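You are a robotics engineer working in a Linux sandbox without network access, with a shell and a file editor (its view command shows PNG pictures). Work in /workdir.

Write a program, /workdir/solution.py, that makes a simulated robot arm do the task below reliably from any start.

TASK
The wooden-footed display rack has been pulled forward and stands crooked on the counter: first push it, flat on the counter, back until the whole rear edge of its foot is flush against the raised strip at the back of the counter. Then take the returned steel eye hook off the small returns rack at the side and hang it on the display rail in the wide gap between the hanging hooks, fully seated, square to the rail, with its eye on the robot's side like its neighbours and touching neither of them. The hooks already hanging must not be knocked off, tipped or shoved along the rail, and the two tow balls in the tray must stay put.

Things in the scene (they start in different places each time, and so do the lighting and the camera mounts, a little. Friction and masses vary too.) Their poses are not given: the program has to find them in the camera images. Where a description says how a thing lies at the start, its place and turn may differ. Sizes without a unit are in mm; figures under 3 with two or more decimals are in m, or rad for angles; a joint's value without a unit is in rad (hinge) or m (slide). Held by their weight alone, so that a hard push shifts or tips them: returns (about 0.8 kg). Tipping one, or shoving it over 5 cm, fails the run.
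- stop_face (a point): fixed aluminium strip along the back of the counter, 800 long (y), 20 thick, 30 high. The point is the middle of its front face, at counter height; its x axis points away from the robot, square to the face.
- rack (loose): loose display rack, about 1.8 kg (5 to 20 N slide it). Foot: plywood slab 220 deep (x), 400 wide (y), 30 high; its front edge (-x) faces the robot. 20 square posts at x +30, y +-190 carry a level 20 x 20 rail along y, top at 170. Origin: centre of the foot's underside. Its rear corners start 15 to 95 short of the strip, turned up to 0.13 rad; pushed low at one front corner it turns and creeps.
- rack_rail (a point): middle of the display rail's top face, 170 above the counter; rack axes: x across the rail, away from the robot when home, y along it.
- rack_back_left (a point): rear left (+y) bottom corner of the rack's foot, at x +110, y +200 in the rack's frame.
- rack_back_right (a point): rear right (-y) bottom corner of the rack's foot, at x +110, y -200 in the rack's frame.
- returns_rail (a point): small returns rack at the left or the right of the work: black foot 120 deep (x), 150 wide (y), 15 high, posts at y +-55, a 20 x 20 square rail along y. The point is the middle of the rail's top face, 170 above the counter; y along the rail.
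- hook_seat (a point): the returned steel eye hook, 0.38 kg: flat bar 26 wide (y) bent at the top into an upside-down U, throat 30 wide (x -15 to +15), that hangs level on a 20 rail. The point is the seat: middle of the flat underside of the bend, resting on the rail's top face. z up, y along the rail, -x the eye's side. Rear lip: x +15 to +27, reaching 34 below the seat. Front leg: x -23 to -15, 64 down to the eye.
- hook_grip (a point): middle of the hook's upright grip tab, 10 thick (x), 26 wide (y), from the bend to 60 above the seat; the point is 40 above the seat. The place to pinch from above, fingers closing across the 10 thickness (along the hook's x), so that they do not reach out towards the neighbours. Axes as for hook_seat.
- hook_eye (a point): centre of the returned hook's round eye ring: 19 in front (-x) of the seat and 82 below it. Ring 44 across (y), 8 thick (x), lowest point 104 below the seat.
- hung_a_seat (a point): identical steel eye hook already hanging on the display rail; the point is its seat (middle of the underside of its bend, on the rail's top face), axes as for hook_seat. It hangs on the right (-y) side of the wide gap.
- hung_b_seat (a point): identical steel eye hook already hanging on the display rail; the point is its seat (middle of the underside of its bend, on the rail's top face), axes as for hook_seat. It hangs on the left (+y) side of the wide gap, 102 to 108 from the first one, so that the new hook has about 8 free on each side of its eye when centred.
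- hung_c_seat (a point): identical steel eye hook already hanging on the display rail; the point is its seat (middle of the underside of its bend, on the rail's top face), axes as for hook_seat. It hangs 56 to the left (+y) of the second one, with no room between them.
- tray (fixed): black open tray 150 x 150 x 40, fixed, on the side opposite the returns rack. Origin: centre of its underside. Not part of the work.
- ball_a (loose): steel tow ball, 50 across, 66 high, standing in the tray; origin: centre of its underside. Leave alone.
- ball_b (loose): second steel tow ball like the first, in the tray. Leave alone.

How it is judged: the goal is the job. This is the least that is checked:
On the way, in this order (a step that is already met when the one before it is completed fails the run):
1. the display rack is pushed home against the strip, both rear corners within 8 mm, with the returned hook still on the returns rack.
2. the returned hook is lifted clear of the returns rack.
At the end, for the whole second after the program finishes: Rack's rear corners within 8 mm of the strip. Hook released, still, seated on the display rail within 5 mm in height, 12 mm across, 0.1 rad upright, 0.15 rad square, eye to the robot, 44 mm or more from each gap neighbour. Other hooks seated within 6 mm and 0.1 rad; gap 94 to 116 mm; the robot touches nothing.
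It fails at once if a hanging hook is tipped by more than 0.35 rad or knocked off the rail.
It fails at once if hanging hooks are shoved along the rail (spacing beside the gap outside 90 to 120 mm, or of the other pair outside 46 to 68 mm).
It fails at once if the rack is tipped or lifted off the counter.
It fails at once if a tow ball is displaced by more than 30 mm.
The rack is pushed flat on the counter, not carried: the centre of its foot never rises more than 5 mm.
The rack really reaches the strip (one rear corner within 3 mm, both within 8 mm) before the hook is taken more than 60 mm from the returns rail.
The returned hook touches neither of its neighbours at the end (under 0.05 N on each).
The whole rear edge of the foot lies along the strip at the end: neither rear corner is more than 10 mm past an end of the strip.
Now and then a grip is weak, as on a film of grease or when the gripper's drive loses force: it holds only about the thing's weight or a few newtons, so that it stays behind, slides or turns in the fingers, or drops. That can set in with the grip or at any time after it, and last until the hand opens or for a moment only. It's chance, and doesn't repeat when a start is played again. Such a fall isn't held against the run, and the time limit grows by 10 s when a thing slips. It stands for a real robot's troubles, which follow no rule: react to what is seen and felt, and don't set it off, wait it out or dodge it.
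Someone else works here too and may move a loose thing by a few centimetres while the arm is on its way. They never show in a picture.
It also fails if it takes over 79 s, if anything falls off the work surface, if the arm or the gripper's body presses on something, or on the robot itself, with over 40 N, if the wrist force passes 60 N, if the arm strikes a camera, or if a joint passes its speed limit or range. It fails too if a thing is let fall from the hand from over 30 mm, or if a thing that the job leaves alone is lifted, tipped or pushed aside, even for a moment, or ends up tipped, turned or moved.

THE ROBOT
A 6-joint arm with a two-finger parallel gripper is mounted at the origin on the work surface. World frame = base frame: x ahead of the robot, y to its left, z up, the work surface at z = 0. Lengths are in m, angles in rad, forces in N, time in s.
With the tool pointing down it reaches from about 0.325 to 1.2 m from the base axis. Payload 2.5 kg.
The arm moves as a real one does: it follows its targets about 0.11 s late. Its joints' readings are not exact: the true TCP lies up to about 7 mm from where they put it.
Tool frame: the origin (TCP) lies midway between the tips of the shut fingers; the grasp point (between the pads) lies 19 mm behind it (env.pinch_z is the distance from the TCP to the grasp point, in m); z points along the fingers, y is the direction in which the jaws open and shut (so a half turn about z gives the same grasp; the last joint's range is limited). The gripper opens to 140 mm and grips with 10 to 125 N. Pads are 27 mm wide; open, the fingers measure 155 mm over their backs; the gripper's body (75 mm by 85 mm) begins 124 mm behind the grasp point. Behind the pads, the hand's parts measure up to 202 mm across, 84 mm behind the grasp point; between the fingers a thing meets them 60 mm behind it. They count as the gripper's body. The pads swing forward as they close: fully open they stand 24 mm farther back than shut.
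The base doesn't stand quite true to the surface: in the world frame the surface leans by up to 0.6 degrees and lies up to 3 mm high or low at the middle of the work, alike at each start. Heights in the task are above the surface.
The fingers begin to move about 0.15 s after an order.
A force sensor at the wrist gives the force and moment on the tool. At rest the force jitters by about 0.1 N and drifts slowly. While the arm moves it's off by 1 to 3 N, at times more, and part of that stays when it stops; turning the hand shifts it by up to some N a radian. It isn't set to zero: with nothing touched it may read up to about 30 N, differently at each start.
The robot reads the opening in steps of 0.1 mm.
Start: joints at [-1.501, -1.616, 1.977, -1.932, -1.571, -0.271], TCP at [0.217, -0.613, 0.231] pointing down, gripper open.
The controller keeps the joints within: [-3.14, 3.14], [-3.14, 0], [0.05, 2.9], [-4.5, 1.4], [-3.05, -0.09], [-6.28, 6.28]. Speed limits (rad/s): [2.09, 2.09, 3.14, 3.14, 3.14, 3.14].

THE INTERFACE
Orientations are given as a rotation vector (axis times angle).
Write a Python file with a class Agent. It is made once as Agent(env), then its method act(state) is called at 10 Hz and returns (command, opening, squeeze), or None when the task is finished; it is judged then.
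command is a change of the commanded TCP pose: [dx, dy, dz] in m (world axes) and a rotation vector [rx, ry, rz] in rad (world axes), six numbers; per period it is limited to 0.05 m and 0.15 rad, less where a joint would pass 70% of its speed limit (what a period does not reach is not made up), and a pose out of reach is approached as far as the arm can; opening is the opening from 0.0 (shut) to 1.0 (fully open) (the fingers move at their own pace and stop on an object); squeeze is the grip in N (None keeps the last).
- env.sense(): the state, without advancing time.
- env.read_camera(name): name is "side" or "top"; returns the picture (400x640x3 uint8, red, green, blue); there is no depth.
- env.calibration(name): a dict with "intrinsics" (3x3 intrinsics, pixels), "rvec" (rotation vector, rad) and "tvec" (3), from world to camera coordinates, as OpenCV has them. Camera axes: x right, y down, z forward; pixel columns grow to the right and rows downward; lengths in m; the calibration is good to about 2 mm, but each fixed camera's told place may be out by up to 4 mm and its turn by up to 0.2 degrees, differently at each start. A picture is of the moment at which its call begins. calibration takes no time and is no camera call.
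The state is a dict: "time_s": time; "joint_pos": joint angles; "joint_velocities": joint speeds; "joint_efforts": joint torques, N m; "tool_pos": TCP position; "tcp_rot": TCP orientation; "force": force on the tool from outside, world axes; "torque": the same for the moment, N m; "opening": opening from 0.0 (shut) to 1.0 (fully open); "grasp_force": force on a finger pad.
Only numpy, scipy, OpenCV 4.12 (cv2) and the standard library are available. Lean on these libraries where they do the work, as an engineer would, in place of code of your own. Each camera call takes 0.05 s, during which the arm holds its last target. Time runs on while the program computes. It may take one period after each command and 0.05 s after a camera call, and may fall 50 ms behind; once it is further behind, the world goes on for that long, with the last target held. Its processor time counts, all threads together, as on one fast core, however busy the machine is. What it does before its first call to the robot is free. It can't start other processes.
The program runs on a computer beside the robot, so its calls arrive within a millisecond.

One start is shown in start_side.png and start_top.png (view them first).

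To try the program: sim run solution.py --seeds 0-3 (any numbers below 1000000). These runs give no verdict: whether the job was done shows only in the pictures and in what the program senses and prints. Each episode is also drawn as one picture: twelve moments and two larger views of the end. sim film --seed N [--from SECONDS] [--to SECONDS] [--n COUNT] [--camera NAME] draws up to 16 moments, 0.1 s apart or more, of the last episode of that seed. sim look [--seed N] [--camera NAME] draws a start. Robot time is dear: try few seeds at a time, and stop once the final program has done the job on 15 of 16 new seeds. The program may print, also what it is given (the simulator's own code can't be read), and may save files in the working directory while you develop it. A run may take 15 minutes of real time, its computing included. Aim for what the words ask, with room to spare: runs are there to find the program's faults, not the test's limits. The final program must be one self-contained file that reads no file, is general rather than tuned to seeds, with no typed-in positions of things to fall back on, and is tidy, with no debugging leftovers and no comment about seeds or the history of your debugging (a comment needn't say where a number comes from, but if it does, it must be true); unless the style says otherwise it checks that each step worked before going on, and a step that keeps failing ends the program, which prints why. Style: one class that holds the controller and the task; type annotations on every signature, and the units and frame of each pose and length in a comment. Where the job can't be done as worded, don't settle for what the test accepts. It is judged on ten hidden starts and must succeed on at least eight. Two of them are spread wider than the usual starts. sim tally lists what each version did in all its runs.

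View /workdir/start_side.png

View /workdir/start_top.png

```bash
cd /workdir; ls -la; sim --help; sim run --help; sim look --help; sim film --help; nproc; python3 -c "import cv2,scipy;print(cv2.__version__,scipy.__version__)"
```

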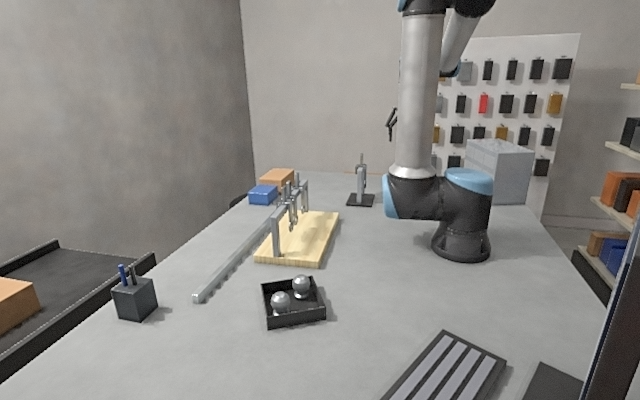

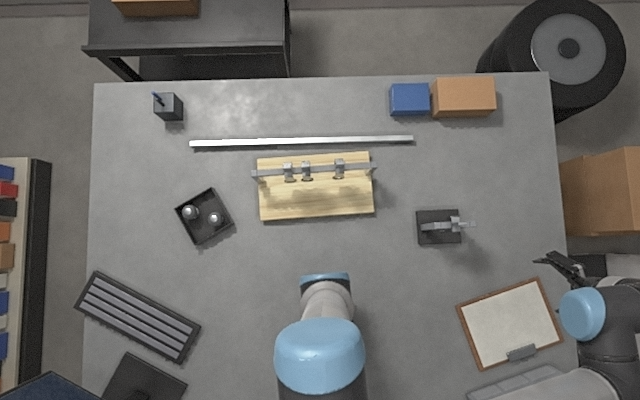

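```text
total 684
drwxr-xr-x  3 agent agent   4096 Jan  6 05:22 .
drwxr-xr-x 23 root  root    4096 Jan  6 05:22 ..
drwxr-xr-x  2 agent agent   4096 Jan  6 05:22 pics
-rw-r--r--  1 agent agent 336227 Jan  1  1970 start_side.png
-rw-r--r--  1 agent agent 346533 Jan  1  1970 start_top.png
usage: sim [-h] {run,look,film,tally} ...

positional arguments:
  {run,look,film,tally}

options:
  -h, --help            show this help message and exit
usage: sim run [-h] [--seeds SEEDS] [--film] program

positional arguments:
  program

options:
  -h, --help     show this help message and exit
  --seeds SEEDS
  --film
usage: sim look [-h] [--seed SEED] [--camera CAMERA]

options:
  -h, --help       show this help message and exit
  --seed SEED
  --camera CAMERA
usage: sim film [-h] [--seed SEED] [--from START] [--to STOP] [--n N]
                [--camera CAMERA]

options:
  -h, --help       show this help message and exit
  --seed SEED
  --from START
  --to STOP
  --n N
  --camera CAMERA
4
4.12.0 1.16.1
```

```bash
cd /workdir; mkdir -p data; cat > probe.py <<'E'
import numpy as np, cv2, pickle, time, os
class Agent:
    def __init__(s, env):
        s.env=env
        print([a for a in dir(env) if not a.startswith('_')], env.pinch_z)
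    def act(s, st):
        d={'st':st}
        for c in ('top','side'):
            d[c]=[s.env.read_camera(c) for _ in range(3)]; d[c+'_cal']=s.env.calibration(c)
        print(st, d['top_cal'], d['side_cal'])
        k='%08x'%(hash(tuple(np.round(d['top_cal']['tvec'],6).ravel()))&0xffffffff)
        print(k)
        pickle.dump(d,open('/workdir/data/p_%s.pkl'%k,'wb'))
        return None
E
time sim run probe.py --seeds 0-7; ls data pics
```

```text
seed 0: ran (1.6 s)
  peaks (forces smoothed over 0.04 s; joint_speed as a share of its limit): {'wrist_N': 0.06, 'joint_speed': 0.0}
  printed:
    ['Unreachable', 'calibration', 'pinch_z', 'read_camera', 'sense'] 0.0188
    {'time_s': 0.0, 'joint_pos': array([-1.50100906, -1.61630489,  1.97741739, -1.93189662, -1.57079933,
           -0.27102381]), 'joint_velocities': array([ 0.0007936 , -0.00045976, -0.00209327, -0.00081764, -0.00206181,
            0.00011995]), 'joint_efforts': array([-1.57118382e-01, -4.03402657e+01, -4.46067162e+01, -4.25748928e+00,
            2.75795660e-03,  1.57161079e-03]), 'tool_pos': array([ 0.21724638, -0.61262394,  0.2312049 ]), 'tcp_rot': array([-2.56597666e+00,  1.81254537e+00,  1.57865808e-05]), 'force': array([  6.14613363,  11.99339785, -20.10045682]), 'torque': array([ 0.39168548, -0.01532908,  0.11139066]), 'grasp_force': 0.0, 'opening': 0.9995142857142856} {'intrinsics': array([[361.85329177,   0.        , 317.92116276],
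           [  0.        , 361.85329177, 201.8965584 ],
           [  0.        ,   0.        ,   1.        ]]), 'rvec': array([ 2.14007706, -2.15302641,  0.15226153]), 'tvec': array([0.01397361, 0.52417062, 1.20466341])} {'intrinsics': array([[350.5229031 ,   0.        , 312.83217091],
           [  0.        , 350.5229031 , 199.95957133],
           [  0.        ,   0.        ,   1.        ]]), 'rvec': array([ 0.39125277, -2.41694064,  1.6927283 ]), 'tvec': array([0.48964366, 0.18414099, 1.16506566])}
    c7d46976
seed 1: ran (1.6 s)
  peaks (forces smoothed over 0.04 s; joint_speed as a share of its limit): {'wrist_N': 0.06, 'joint_speed': 0.0}
  printed:
    ['Unreachable', 'calibration', 'pinch_z', 'read_camera', 'sense'] 0.0188
    {'time_s': 0.0, 'joint_pos': array([-1.50099803, -1.61629478,  1.977402  , -1.9319076 , -1.57079622,
           -0.27099463]), 'joint_velocities': array([-0.0003924 ,  0.00037629, -0.00184032, -0.00017523,  0.00123846,
            0.00161641]), 'joint_efforts': array([-1.56280005e-01, -4.03453354e+01, -4.46048027e+01, -4.25691513e+00,
            7.03013515e-03,  3.62540320e-03]), 'tool_pos': array([ 0.21725517, -0.61263455,  0.23120995]), 'tcp_rot': array([ 2.56596388e+00, -1.81257124e+00,  4.15567039e-06]), 'force': array([  1.83589118, -11.30494143,  -5.17970177]), 'torque': array([ 0.03414746, -0.00019846,  0.02332965]), 'grasp_force': 0.0, 'opening': 0.9995142857142856} {'intrinsics': array([[361.85329177,   0.        , 317.92116276],
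           [  0.        , 361.85329177, 201.8965584 ],
           [  0.        ,   0.        ,   1.        ]]), 'rvec': array([ 2.11824088, -2.16215898,  0.15754892]), 'tvec': array([0.03415776, 0.5227281 , 1.22466231])} {'intrinsics': array([[350.5229031 ,   0.        , 312.83217091],
           [  0.        , 350.5229031 , 199.95957133],
           [  0.        ,   0.        ,   1.        ]]), 'rvec': array([ 0.33669928, -2.4183591 ,  1.66661312]), 'tvec': array([0.49727679, 0.16090967, 1.18619854])}
    883900df
seed 2: ran (1.6 s)
  peaks (forces smoothed over 0.04 s; joint_speed as a share of its limit): {'wrist_N': 0.06, 'joint_speed': 0.0}
  printed:
    ['Unreachable', 'calibration', 'pinch_z', 'read_camera', 'sense'] 0.0188
    {'time_s': 0.0, 'joint_pos': array([-1.50098318, -1.6162944 ,  1.9774091 , -1.93189765, -1.57080822,
           -0.27098578]), 'joint_velocities': array([-0.00060627, -0.00069451,  0.00071486,  0.00051495,  0.00040744,
           -0.00114114]), 'joint_efforts': array([-1.57104493e-01, -4.03487432e+01, -4.46068673e+01, -4.25756635e+00,
            3.10875977e-03, -2.75970677e-03]), 'tool_pos': array([ 0.21725943, -0.61262409,  0.23120387]), 'tcp_rot': array([-2.56596950e+00,  1.81256368e+00,  2.77599137e-05]), 'force': array([ -0.45791653,  -4.41371269, -17.21541433]), 'torque': array([ 0.09991072, -0.25884128,  0.06477409]), 'grasp_force': 0.0, 'opening': 0.9995142857142856} {'intrinsics': array([[361.85329177,   0.        , 317.92116276],
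           [  0.        , 361.85329177, 201.8965584 ],
           [  0.        ,   0.        ,   1.        ]]), 'rvec': array([ 2.17352867, -2.13790765,  0.18224006]), 'tvec': array([0.00157879, 0.5269042 , 1.22973319])} {'intrinsics': array([[350.5229031 ,   0.        , 312.83217091],
           [  0.        , 350.5229031 , 199.95957133],
           [  0.        ,   0.        ,   1.        ]]), 'rvec': array([ 0.38630156, -2.42717681,  1.6630395 ]), 'tvec': array([0.50026655, 0.18426613, 1.19415553])}
    b6fbf88e
seed 3: ran (1.6 s)
  peaks (forces smoothed over 0.04 s; joint_speed as a share of its limit): {'wrist_N': 0.06, 'joint_speed': 0.0}
  printed:
    ['Unreachable', 'calibration', 'pinch_z', 'read_camera', 'sense'] 0.0188
    {'time_s': 0.0, 'joint_pos': array([-1.50099388, -1.61629639,  1.97739808, -1.9318989 , -1.57078137,
           -0.27100044]), 'joint_velocities': array([-0.00088871,  0.00093087, -0.00018808,  0.00085635, -0.00097058,
           -0.00073838]), 'joint_efforts': array([-1.60340284e-01, -4.03544688e+01, -4.46077383e+01, -4.25322897e+00,
            4.93312752e-03, -5.29248962e-04]), 'tool_pos': array([ 0.21726298, -0.61263227,  0.23121248]), 'tcp_rot': array([-2.56596824e+00,  1.81255517e+00, -1.90726594e-05]), 'force': array([ 5.62181736, -0.09653635,  0.38060195]), 'torque': array([-0.01007238, -0.07169681,  0.04979233]), 'grasp_force': 0.0, 'opening': 0.9995142857142856} {'intrinsics': array([[361.85329177,   0.        , 317.92116276],
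           [  0.        , 361.85329177, 201.8965584 ],
           [  0.        ,   0.        ,   1.        ]]), 'rvec': array([ 2.17871807, -2.13026861,  0.11134275]), 'tvec': array([0.0281489 , 0.5042606 , 1.24352986])} {'intrinsics': array([[350.5229031 ,   0.        , 312.83217091],
           [  0.        , 350.5229031 , 199.95957133],
           [  0.        ,   0.        ,   1.        ]]), 'rvec': array([ 0.37476218, -2.39687347,  1.7162326 ]), 'tvec': array([0.47436901, 0.1964606 , 1.18799566])}
    943fa5dc
seed 4: ran (1.6 s)
  peaks (forces smoothed over 0.04 s; joint_speed as a share of its limit): {'wrist_N': 0.06, 'joint_speed': 0.0}
  printed:
    ['Unreachable', 'calibration', 'pinch_z', 'read_camera', 'sense'] 0.0188
    {'time_s': 0.0, 'joint_pos': array([-1.50099543, -1.61629432,  1.97740598, -1.93189005, -1.57079392,
           -0.2710012 ]), 'joint_velocities': array([-0.00025147,  0.00048008, -0.0008636 , -0.00086939, -0.00142335,
            0.00052791]), 'joint_efforts': array([-1.57778725e-01, -4.03517429e+01, -4.46077556e+01, -4.25603320e+00,
           -3.48735534e-04, -2.09044197e-03]), 'tool_pos': array([ 0.217257  , -0.61262541,  0.23120495]), 'tcp_rot': array([-2.56596209e+00,  1.81255236e+00,  1.48915106e-05]), 'force': array([-13.90759314,  -1.09594863,  -4.24549647]), 'torque': array([-0.06109421,  0.38073928,  0.11362926]), 'grasp_force': 0.0, 'opening': 0.9995142857142856} {'intrinsics': array([[361.85329177,   0.        , 317.92116276],
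           [  0.        , 361.85329177, 201.8965584 ],
           [  0.        ,   0.        ,   1.        ]]), 'rvec': array([ 2.14533939, -2.1199883 ,  0.14493266]), 'tvec': array([0.02475773, 0.5276625 , 1.22725421])} {'intrinsics': array([[350.5229031 ,   0.        , 312.83217091],
           [  0.        , 350.5229031 , 199.95957133],
           [  0.        ,   0.        ,   1.        ]]), 'rvec': array([ 0.34261645, -2.44977808,  1.67748876]), 'tvec': array([0.47171421, 0.18255455, 1.17745723])}
    ccb75519
seed 5: ran (1.6 s)
  peaks (forces smoothed over 0.04 s; joint_speed as a share of its limit): {'wrist_N': 0.06, 'joint_speed': 0.0}
  printed:
    ['Unreachable', 'calibration', 'pinch_z', 'read_camera', 'sense'] 0.0188
    {'time_s': 0.0, 'joint_pos': array([-1.50099305, -1.61630601,  1.97740312, -1.93191572, -1.57079182,
           -0.27101506]), 'joint_velocities': array([ 4.02007678e-04,  1.88398800e-03, -1.21190654e-03, -1.63459358e-03,
           -1.03187576e-04,  9.29844042e-05]), 'joint_efforts': array([-1.57396313e-01, -4.03588286e+01, -4.46116279e+01, -4.25425129e+00,
           -1.38637500e-03,  1.82507815e-03]), 'tool_pos': array([ 0.21725993, -0.61263509,  0.23121723]), 'tcp_rot': array([ 2.56597763e+00, -1.81253210e+00,  2.76337265e-05]), 'force': array([  2.81957896, -14.13395815,  -2.73646756]), 'torque': array([-0.96450627, -0.11070424, -0.42949848]), 'grasp_force': 0.0, 'opening': 0.9995142857142856} {'intrinsics': array([[361.85329177,   0.        , 317.92116276],
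           [  0.        , 361.85329177, 201.8965584 ],
           [  0.        ,   0.        ,   1.        ]]), 'rvec': array([ 2.14122969, -2.17116234,  0.16437553]), 'tvec': array([0.02023233, 0.51397321, 1.22236224])} {'intrinsics': array([[350.5229031 ,   0.        , 312.83217091],
           [  0.        , 350.5229031 , 199.95957133],
           [  0.        ,   0.        ,   1.        ]]), 'rvec': array([ 0.33722786, -2.3986781 ,  1.68024624]), 'tvec': array([0.48955787, 0.18265961, 1.18332538])}
    523f4f7c
seed 6: ran (1.6 s)
  peaks (forces smoothed over 0.04 s; joint_speed as a share of its limit): {'wrist_N': 0.06, 'joint_speed': 0.0}
  printed:
    ['Unreachable', 'calibration', 'pinch_z', 'read_camera', 'sense'] 0.0188
    {'time_s': 0.0, 'joint_pos': array([-1.50101005, -1.61630783,  1.97740272, -1.93190363, -1.57081189,
           -0.27098768]), 'joint_velocities': array([-0.00099118,  0.00155263, -0.00024942, -0.00100481, -0.00118121,
            0.00065586]), 'joint_efforts': array([-1.58980912e-01, -4.03521510e+01, -4.46071231e+01, -4.25241019e+00,
            6.80875317e-03,  1.75393309e-03]), 'tool_pos': array([ 0.217242  , -0.61263508,  0.23121717]), 'tcp_rot': array([ 2.56593330e+00, -1.81258612e+00, -6.59532068e-06]), 'force': array([-6.33507741, 15.90292057,  1.78520931]), 'torque': array([ 0.49037599,  0.24123702, -0.45984469]), 'grasp_force': 0.0, 'opening': 0.9995142857142856} {'intrinsics': array([[361.85329177,   0.        , 317.92116276],
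           [  0.        , 361.85329177, 201.8965584 ],
           [  0.        ,   0.        ,   1.        ]]), 'rvec': array([ 2.16779035, -2.14240905,  0.13321827]), 'tvec': array([0.00327425, 0.52734414, 1.2255044 ])} {'intrinsics': array([[350.5229031 ,   0.        , 312.83217091],
           [  0.        , 350.5229031 , 199.95957133],
           [  0.        ,   0.        ,   1.        ]]), 'rvec': array([ 0.37954812, -2.41805466,  1.71648116]), 'tvec': array([0.47027213, 0.20993714, 1.17320192])}
    2b74a6c2
seed 7: ran (1.6 s)
  peaks (forces smoothed over 0.04 s; joint_speed as a share of its limit): {'wrist_N': 0.06, 'joint_speed': 0.0}
  printed:
    ['Unreachable', 'calibration', 'pinch_z', 'read_camera', 'sense'] 0.0188
    {'time_s': 0.0, 'joint_pos': array([-1.50100601, -1.61629394,  1.97740037, -1.93191996, -1.57079383,
           -0.27101149]), 'joint_velocities': array([-7.47927562e-04,  1.38743992e-04, -2.85152885e-04,  5.06062547e-05,
            7.90338532e-04, -8.71417532e-04]), 'joint_efforts': array([-1.57879113e-01, -4.03477921e+01, -4.46102567e+01, -4.24872319e+00,
            1.46405424e-04, -5.35136063e-03]), 'tool_pos': array([ 0.21725152, -0.61264163,  0.23121197]), 'tcp_rot': array([ 2.56596483e+00, -1.81255485e+00,  2.01367186e-05]), 'force': array([  3.33093177, -11.17959757,   1.25940599]), 'torque': array([-0.25832389, -0.09355867, -0.11464548]), 'grasp_force': 0.0, 'opening': 0.9995142857142856} {'intrinsics': array([[361.85329177,   0.        , 317.92116276],
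           [  0.        , 361.85329177, 201.8965584 ],
           [  0.        ,   0.        ,   1.        ]]), 'rvec': array([ 2.16183436, -2.10328906,  0.14474257]), 'tvec': array([0.02238566, 0.52128862, 1.20729162])} {'intrinsics': array([[350.5229031 ,   0.        , 312.83217091],
           [  0.        , 350.5229031 , 199.95957133],
           [  0.        ,   0.        ,   1.        ]]), 'rvec': array([ 0.34234108, -2.4274868 ,  1.64058423]), 'tvec': array([0.48532306, 0.1492546 , 1.1737064 ])}
    82d0cd2c
8 run
data:
p_2b74a6c2.pkl
p_523f4f7c.pkl
p_82d0cd2c.pkl
p_883900df.pkl
p_943fa5dc.pkl
p_b6fbf88e.pkl
p_c7d46976.pkl
p_ccb75519.pkl

pics:

real	0m7.414s
user	0m0.027s
sys	0m0.003s
```

```bash
cd /workdir; i=0; for k in c7d46976 883900df b6fbf88e 943fa5dc ccb75519 523f4f7c 2b74a6c2 82d0cd2c; do mv data/p_$k.pkl data/s$i.pkl; i=$((i+1)); done
cat > v.py <<'E'
import pickle,cv2,numpy as np
D=[pickle.load(open(f'data/s{i}.pkl','rb')) for i in range(8)]
def grid(ims,n): return np.vstack([np.hstack(ims[i:i+n]) for i in range(0,len(ims),n)])[...,::-1]
cv2.imwrite('t.png',grid([cv2.resize(d['top'][0][90:290,120:520],None,fx=2.4,fy=2.4,interpolation=cv2.INTER_CUBIC) for d in D],2))
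cv2.imwrite('s.png',grid([cv2.resize(d['side'][0][130:340,150:450],None,fx=2.2,fy=2.2,interpolation=cv2.INTER_CUBIC) for d in D]+[np.zeros((462,660,3),np.uint8)],3))
for c in('top','side'):
  for d in D:
    k=d[c+'_cal'];R=cv2.Rodrigues(k['rvec'])[0];print(c,-R.T@k['tvec'],R[2],np.std(d[c][0].astype(float)-d[c][1]))
E
python3 v.py
```

View /workdir/t.png

View /workdir/s.png

```text
top [0.34717889 0.00961216 1.26709844] [ 1.42539981e-01  9.65286758e-04 -9.89788574e-01] 2.994491245977937
top [0.33213486 0.01934259 1.28977575] [ 0.15119452  0.00322852 -0.98849876] 2.8828708754249304
top [0.34180939 0.03724239 1.29292444] [ 0.14586706 -0.02125585 -0.98907583] 3.1010320488918843
top [0.35507116 0.02031461 1.29419837] [ 0.11657245  0.015052   -0.99306813] 3.0578428337603976
top [0.33277863 0.00651376 1.29398976] [ 0.15340248  0.01932931 -0.98797473] 2.9654628259013998
top [0.34105408 0.0318716  1.28117663] [ 0.13765835 -0.01492727 -0.99036728] 3.074352621436349
top [0.3691046  0.00537095 1.28206729] [ 0.12564924  0.0032679  -0.99206935] 3.061486861982476
top [0.32944238 0.01103602 1.27324072] [ 0.15310329  0.02055649 -0.98799636] 2.915857199540049
side [0.1596314  1.13352706 0.56627823] [ 0.28186767 -0.89566109 -0.34400848] 2.3400517028950922
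side [0.15913506 1.14800924 0.58051177] [ 0.2780689  -0.89347771 -0.35266879] 3.907001834091868
side [0.15484428 1.15062607 0.60192272] [ 0.28647081 -0.88727193 -0.36150103] 2.299839912552763
side [0.1392226  1.15546498 0.56610436] [ 0.28100199 -0.90360351 -0.32332425] 2.381530743665173
side [0.17485331 1.12149919 0.59490493] [ 0.25270314 -0.89727841 -0.36198423] 2.355204156858106
side [0.1432583  1.14487767 0.58482697] [ 0.28573256 -0.89684905 -0.33766653] 2.321956471729472
side [0.16059816 1.13216731 0.5779599 ] [ 0.26746091 -0.90422048 -0.33294141] 4.0297409168698
side [0.1416703  1.12807975 0.58546368] [ 0.28476232 -0.88485708 -0.36869822] 2.2893762082891587
```

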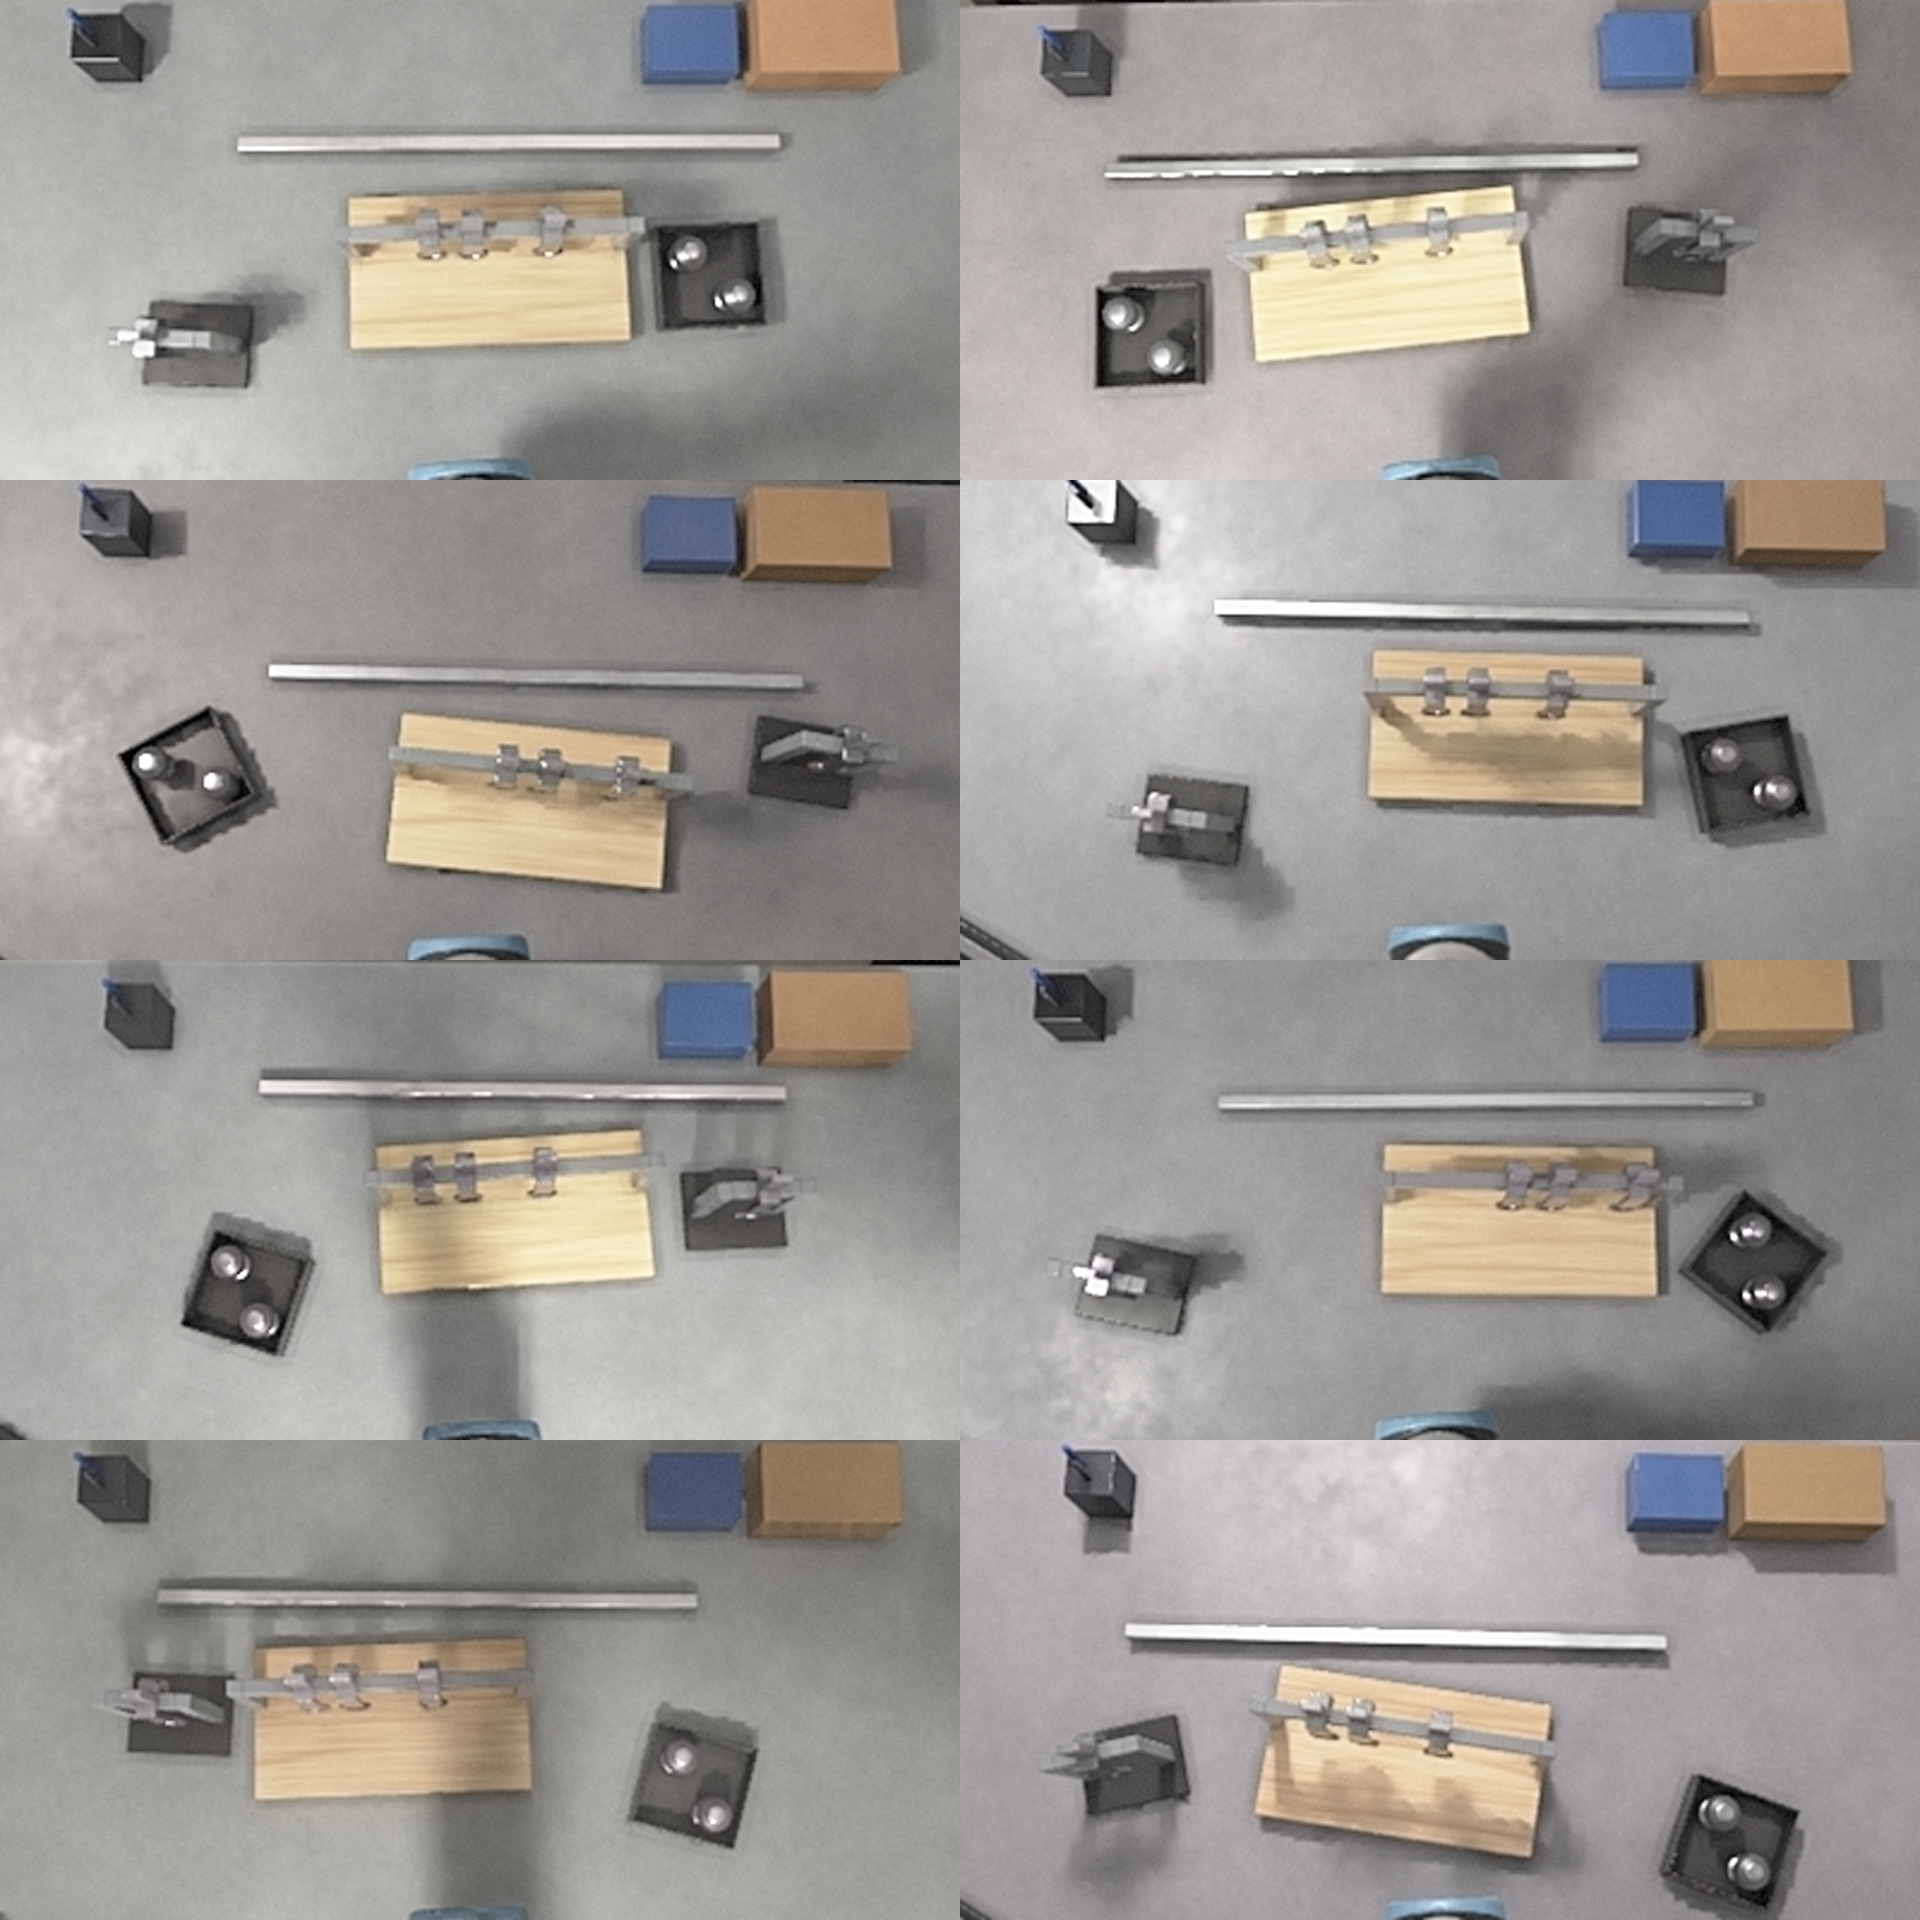

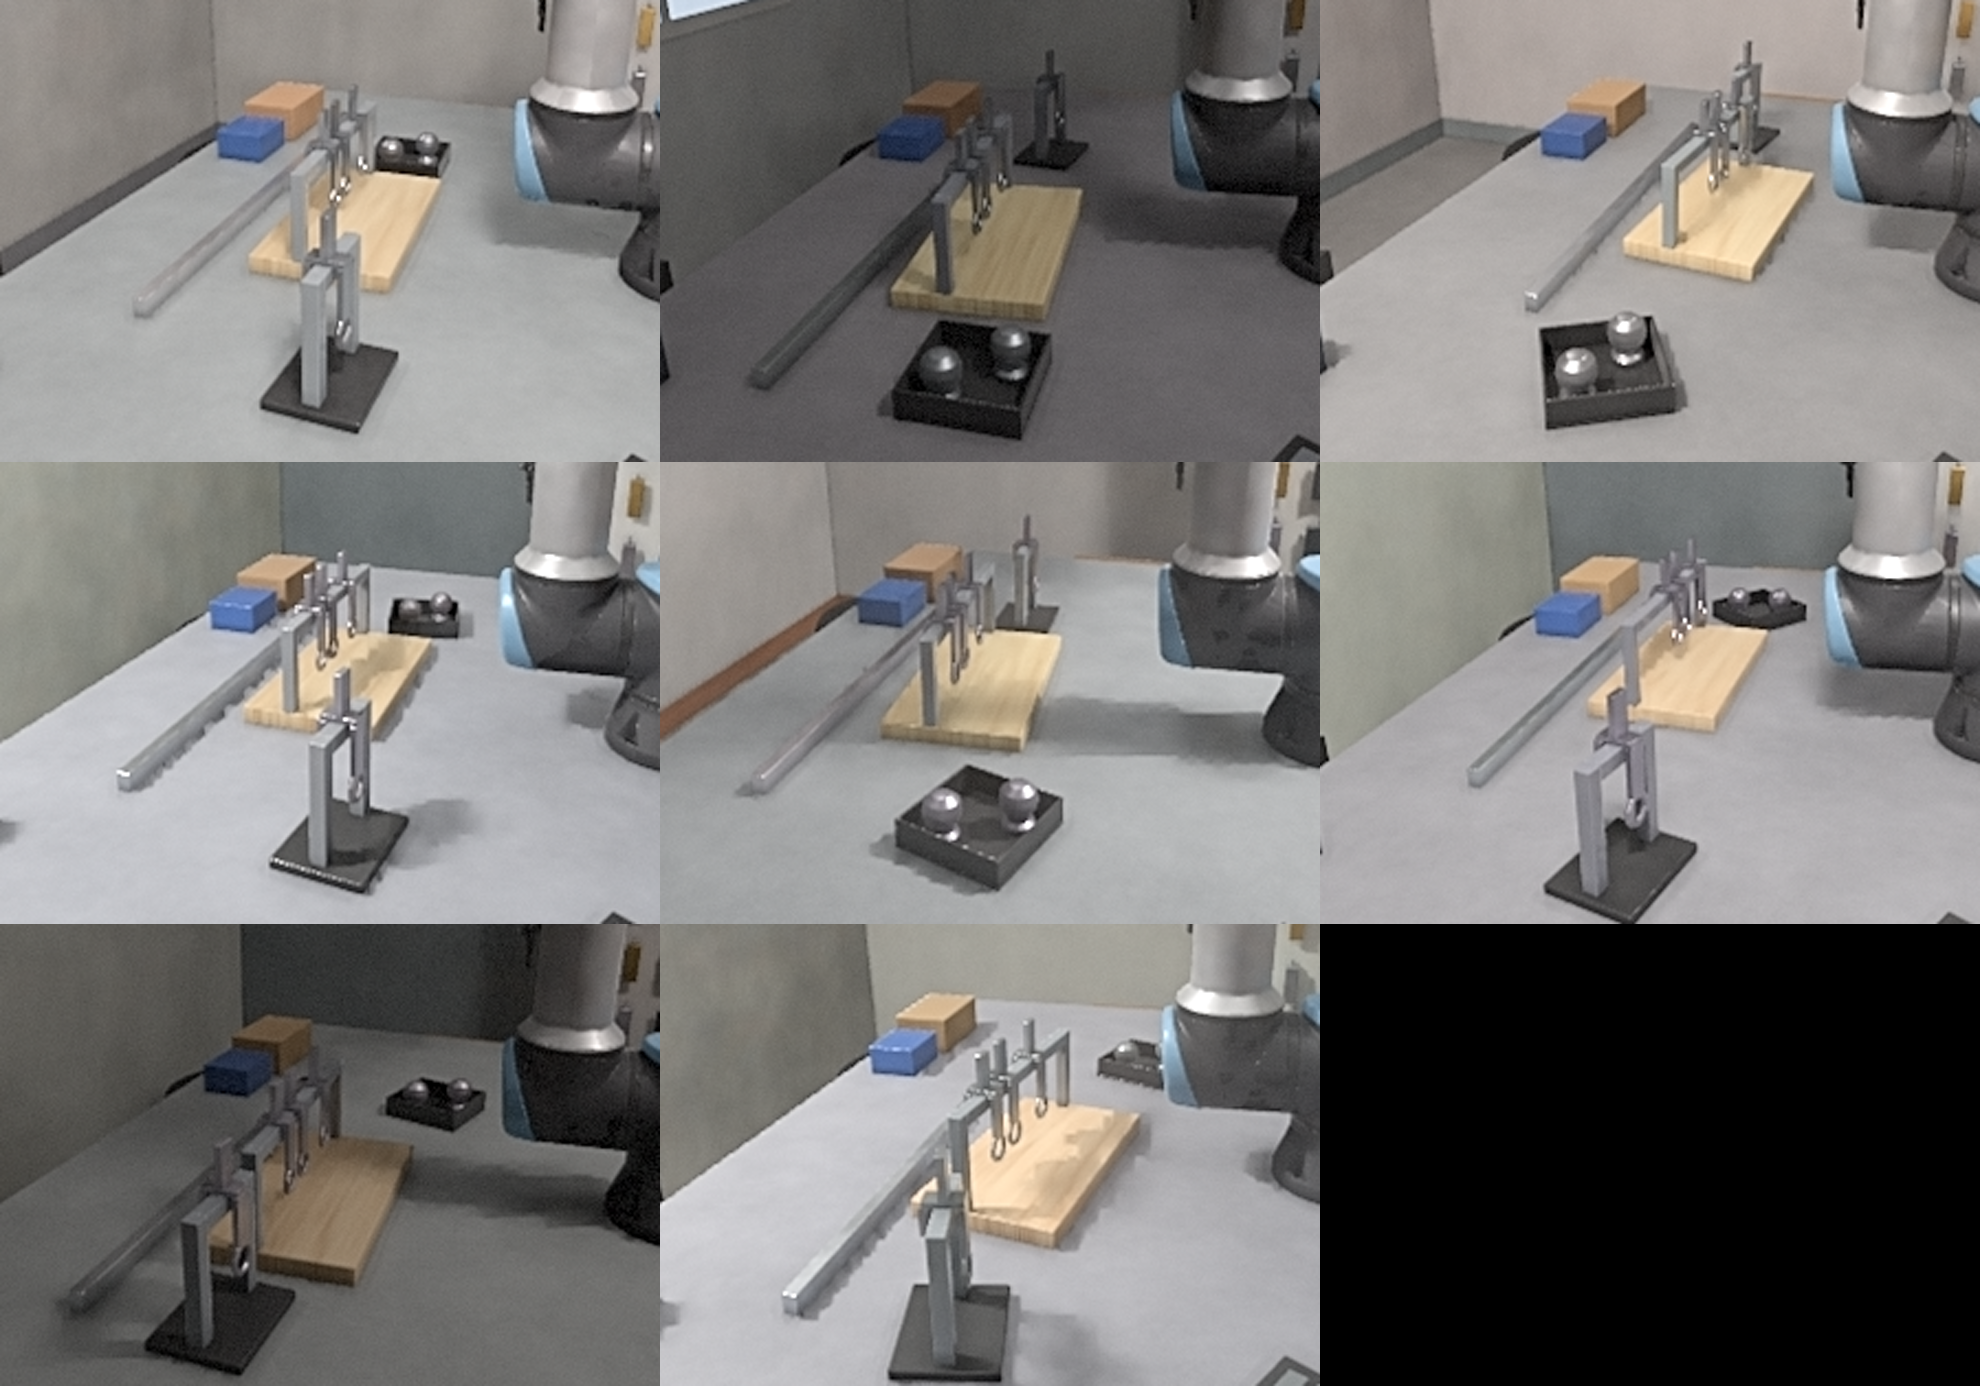

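```bash
cd /workdir; cat > v2.py <<'E'
import pickle,cv2,numpy as np
D=[pickle.load(open(f'data/s{i}.pkl','rb')) for i in range(8)]
def grid(ims,n): return np.vstack([np.hstack(ims[i:i+n]) for i in range(0,len(ims),n)])[...,::-1]
C=[(185,340),(1690,250),(820,760),(1175,820),(745,1205),(1120,1280),(160,1712),(1115,1765)]
o=[]
for d,(u,v) in zip(D,C):
    u=int((u%960)/2.4+120);v=int((v%480)/2.4+90)
    im=np.mean(d['top'],0)[v-30:v+30,u-40:u+40]
    o.append(cv2.resize(np.clip(im*1.3,0,255).astype(np.uint8),None,fx=8,fy=8,interpolation=cv2.INTER_CUBIC))
o.append(cv2.resize(D[3]['top'][0][150:210,300:380],None,fx=8,fy=8,interpolation=cv2.INTER_NEAREST))
cv2.imwrite('t.png',grid(o,3))
E
python3 v2.py; sim look --seed 0 --camera x; ls pics
```

View /workdir/t.png

```text
refused: cameras: side, top
```

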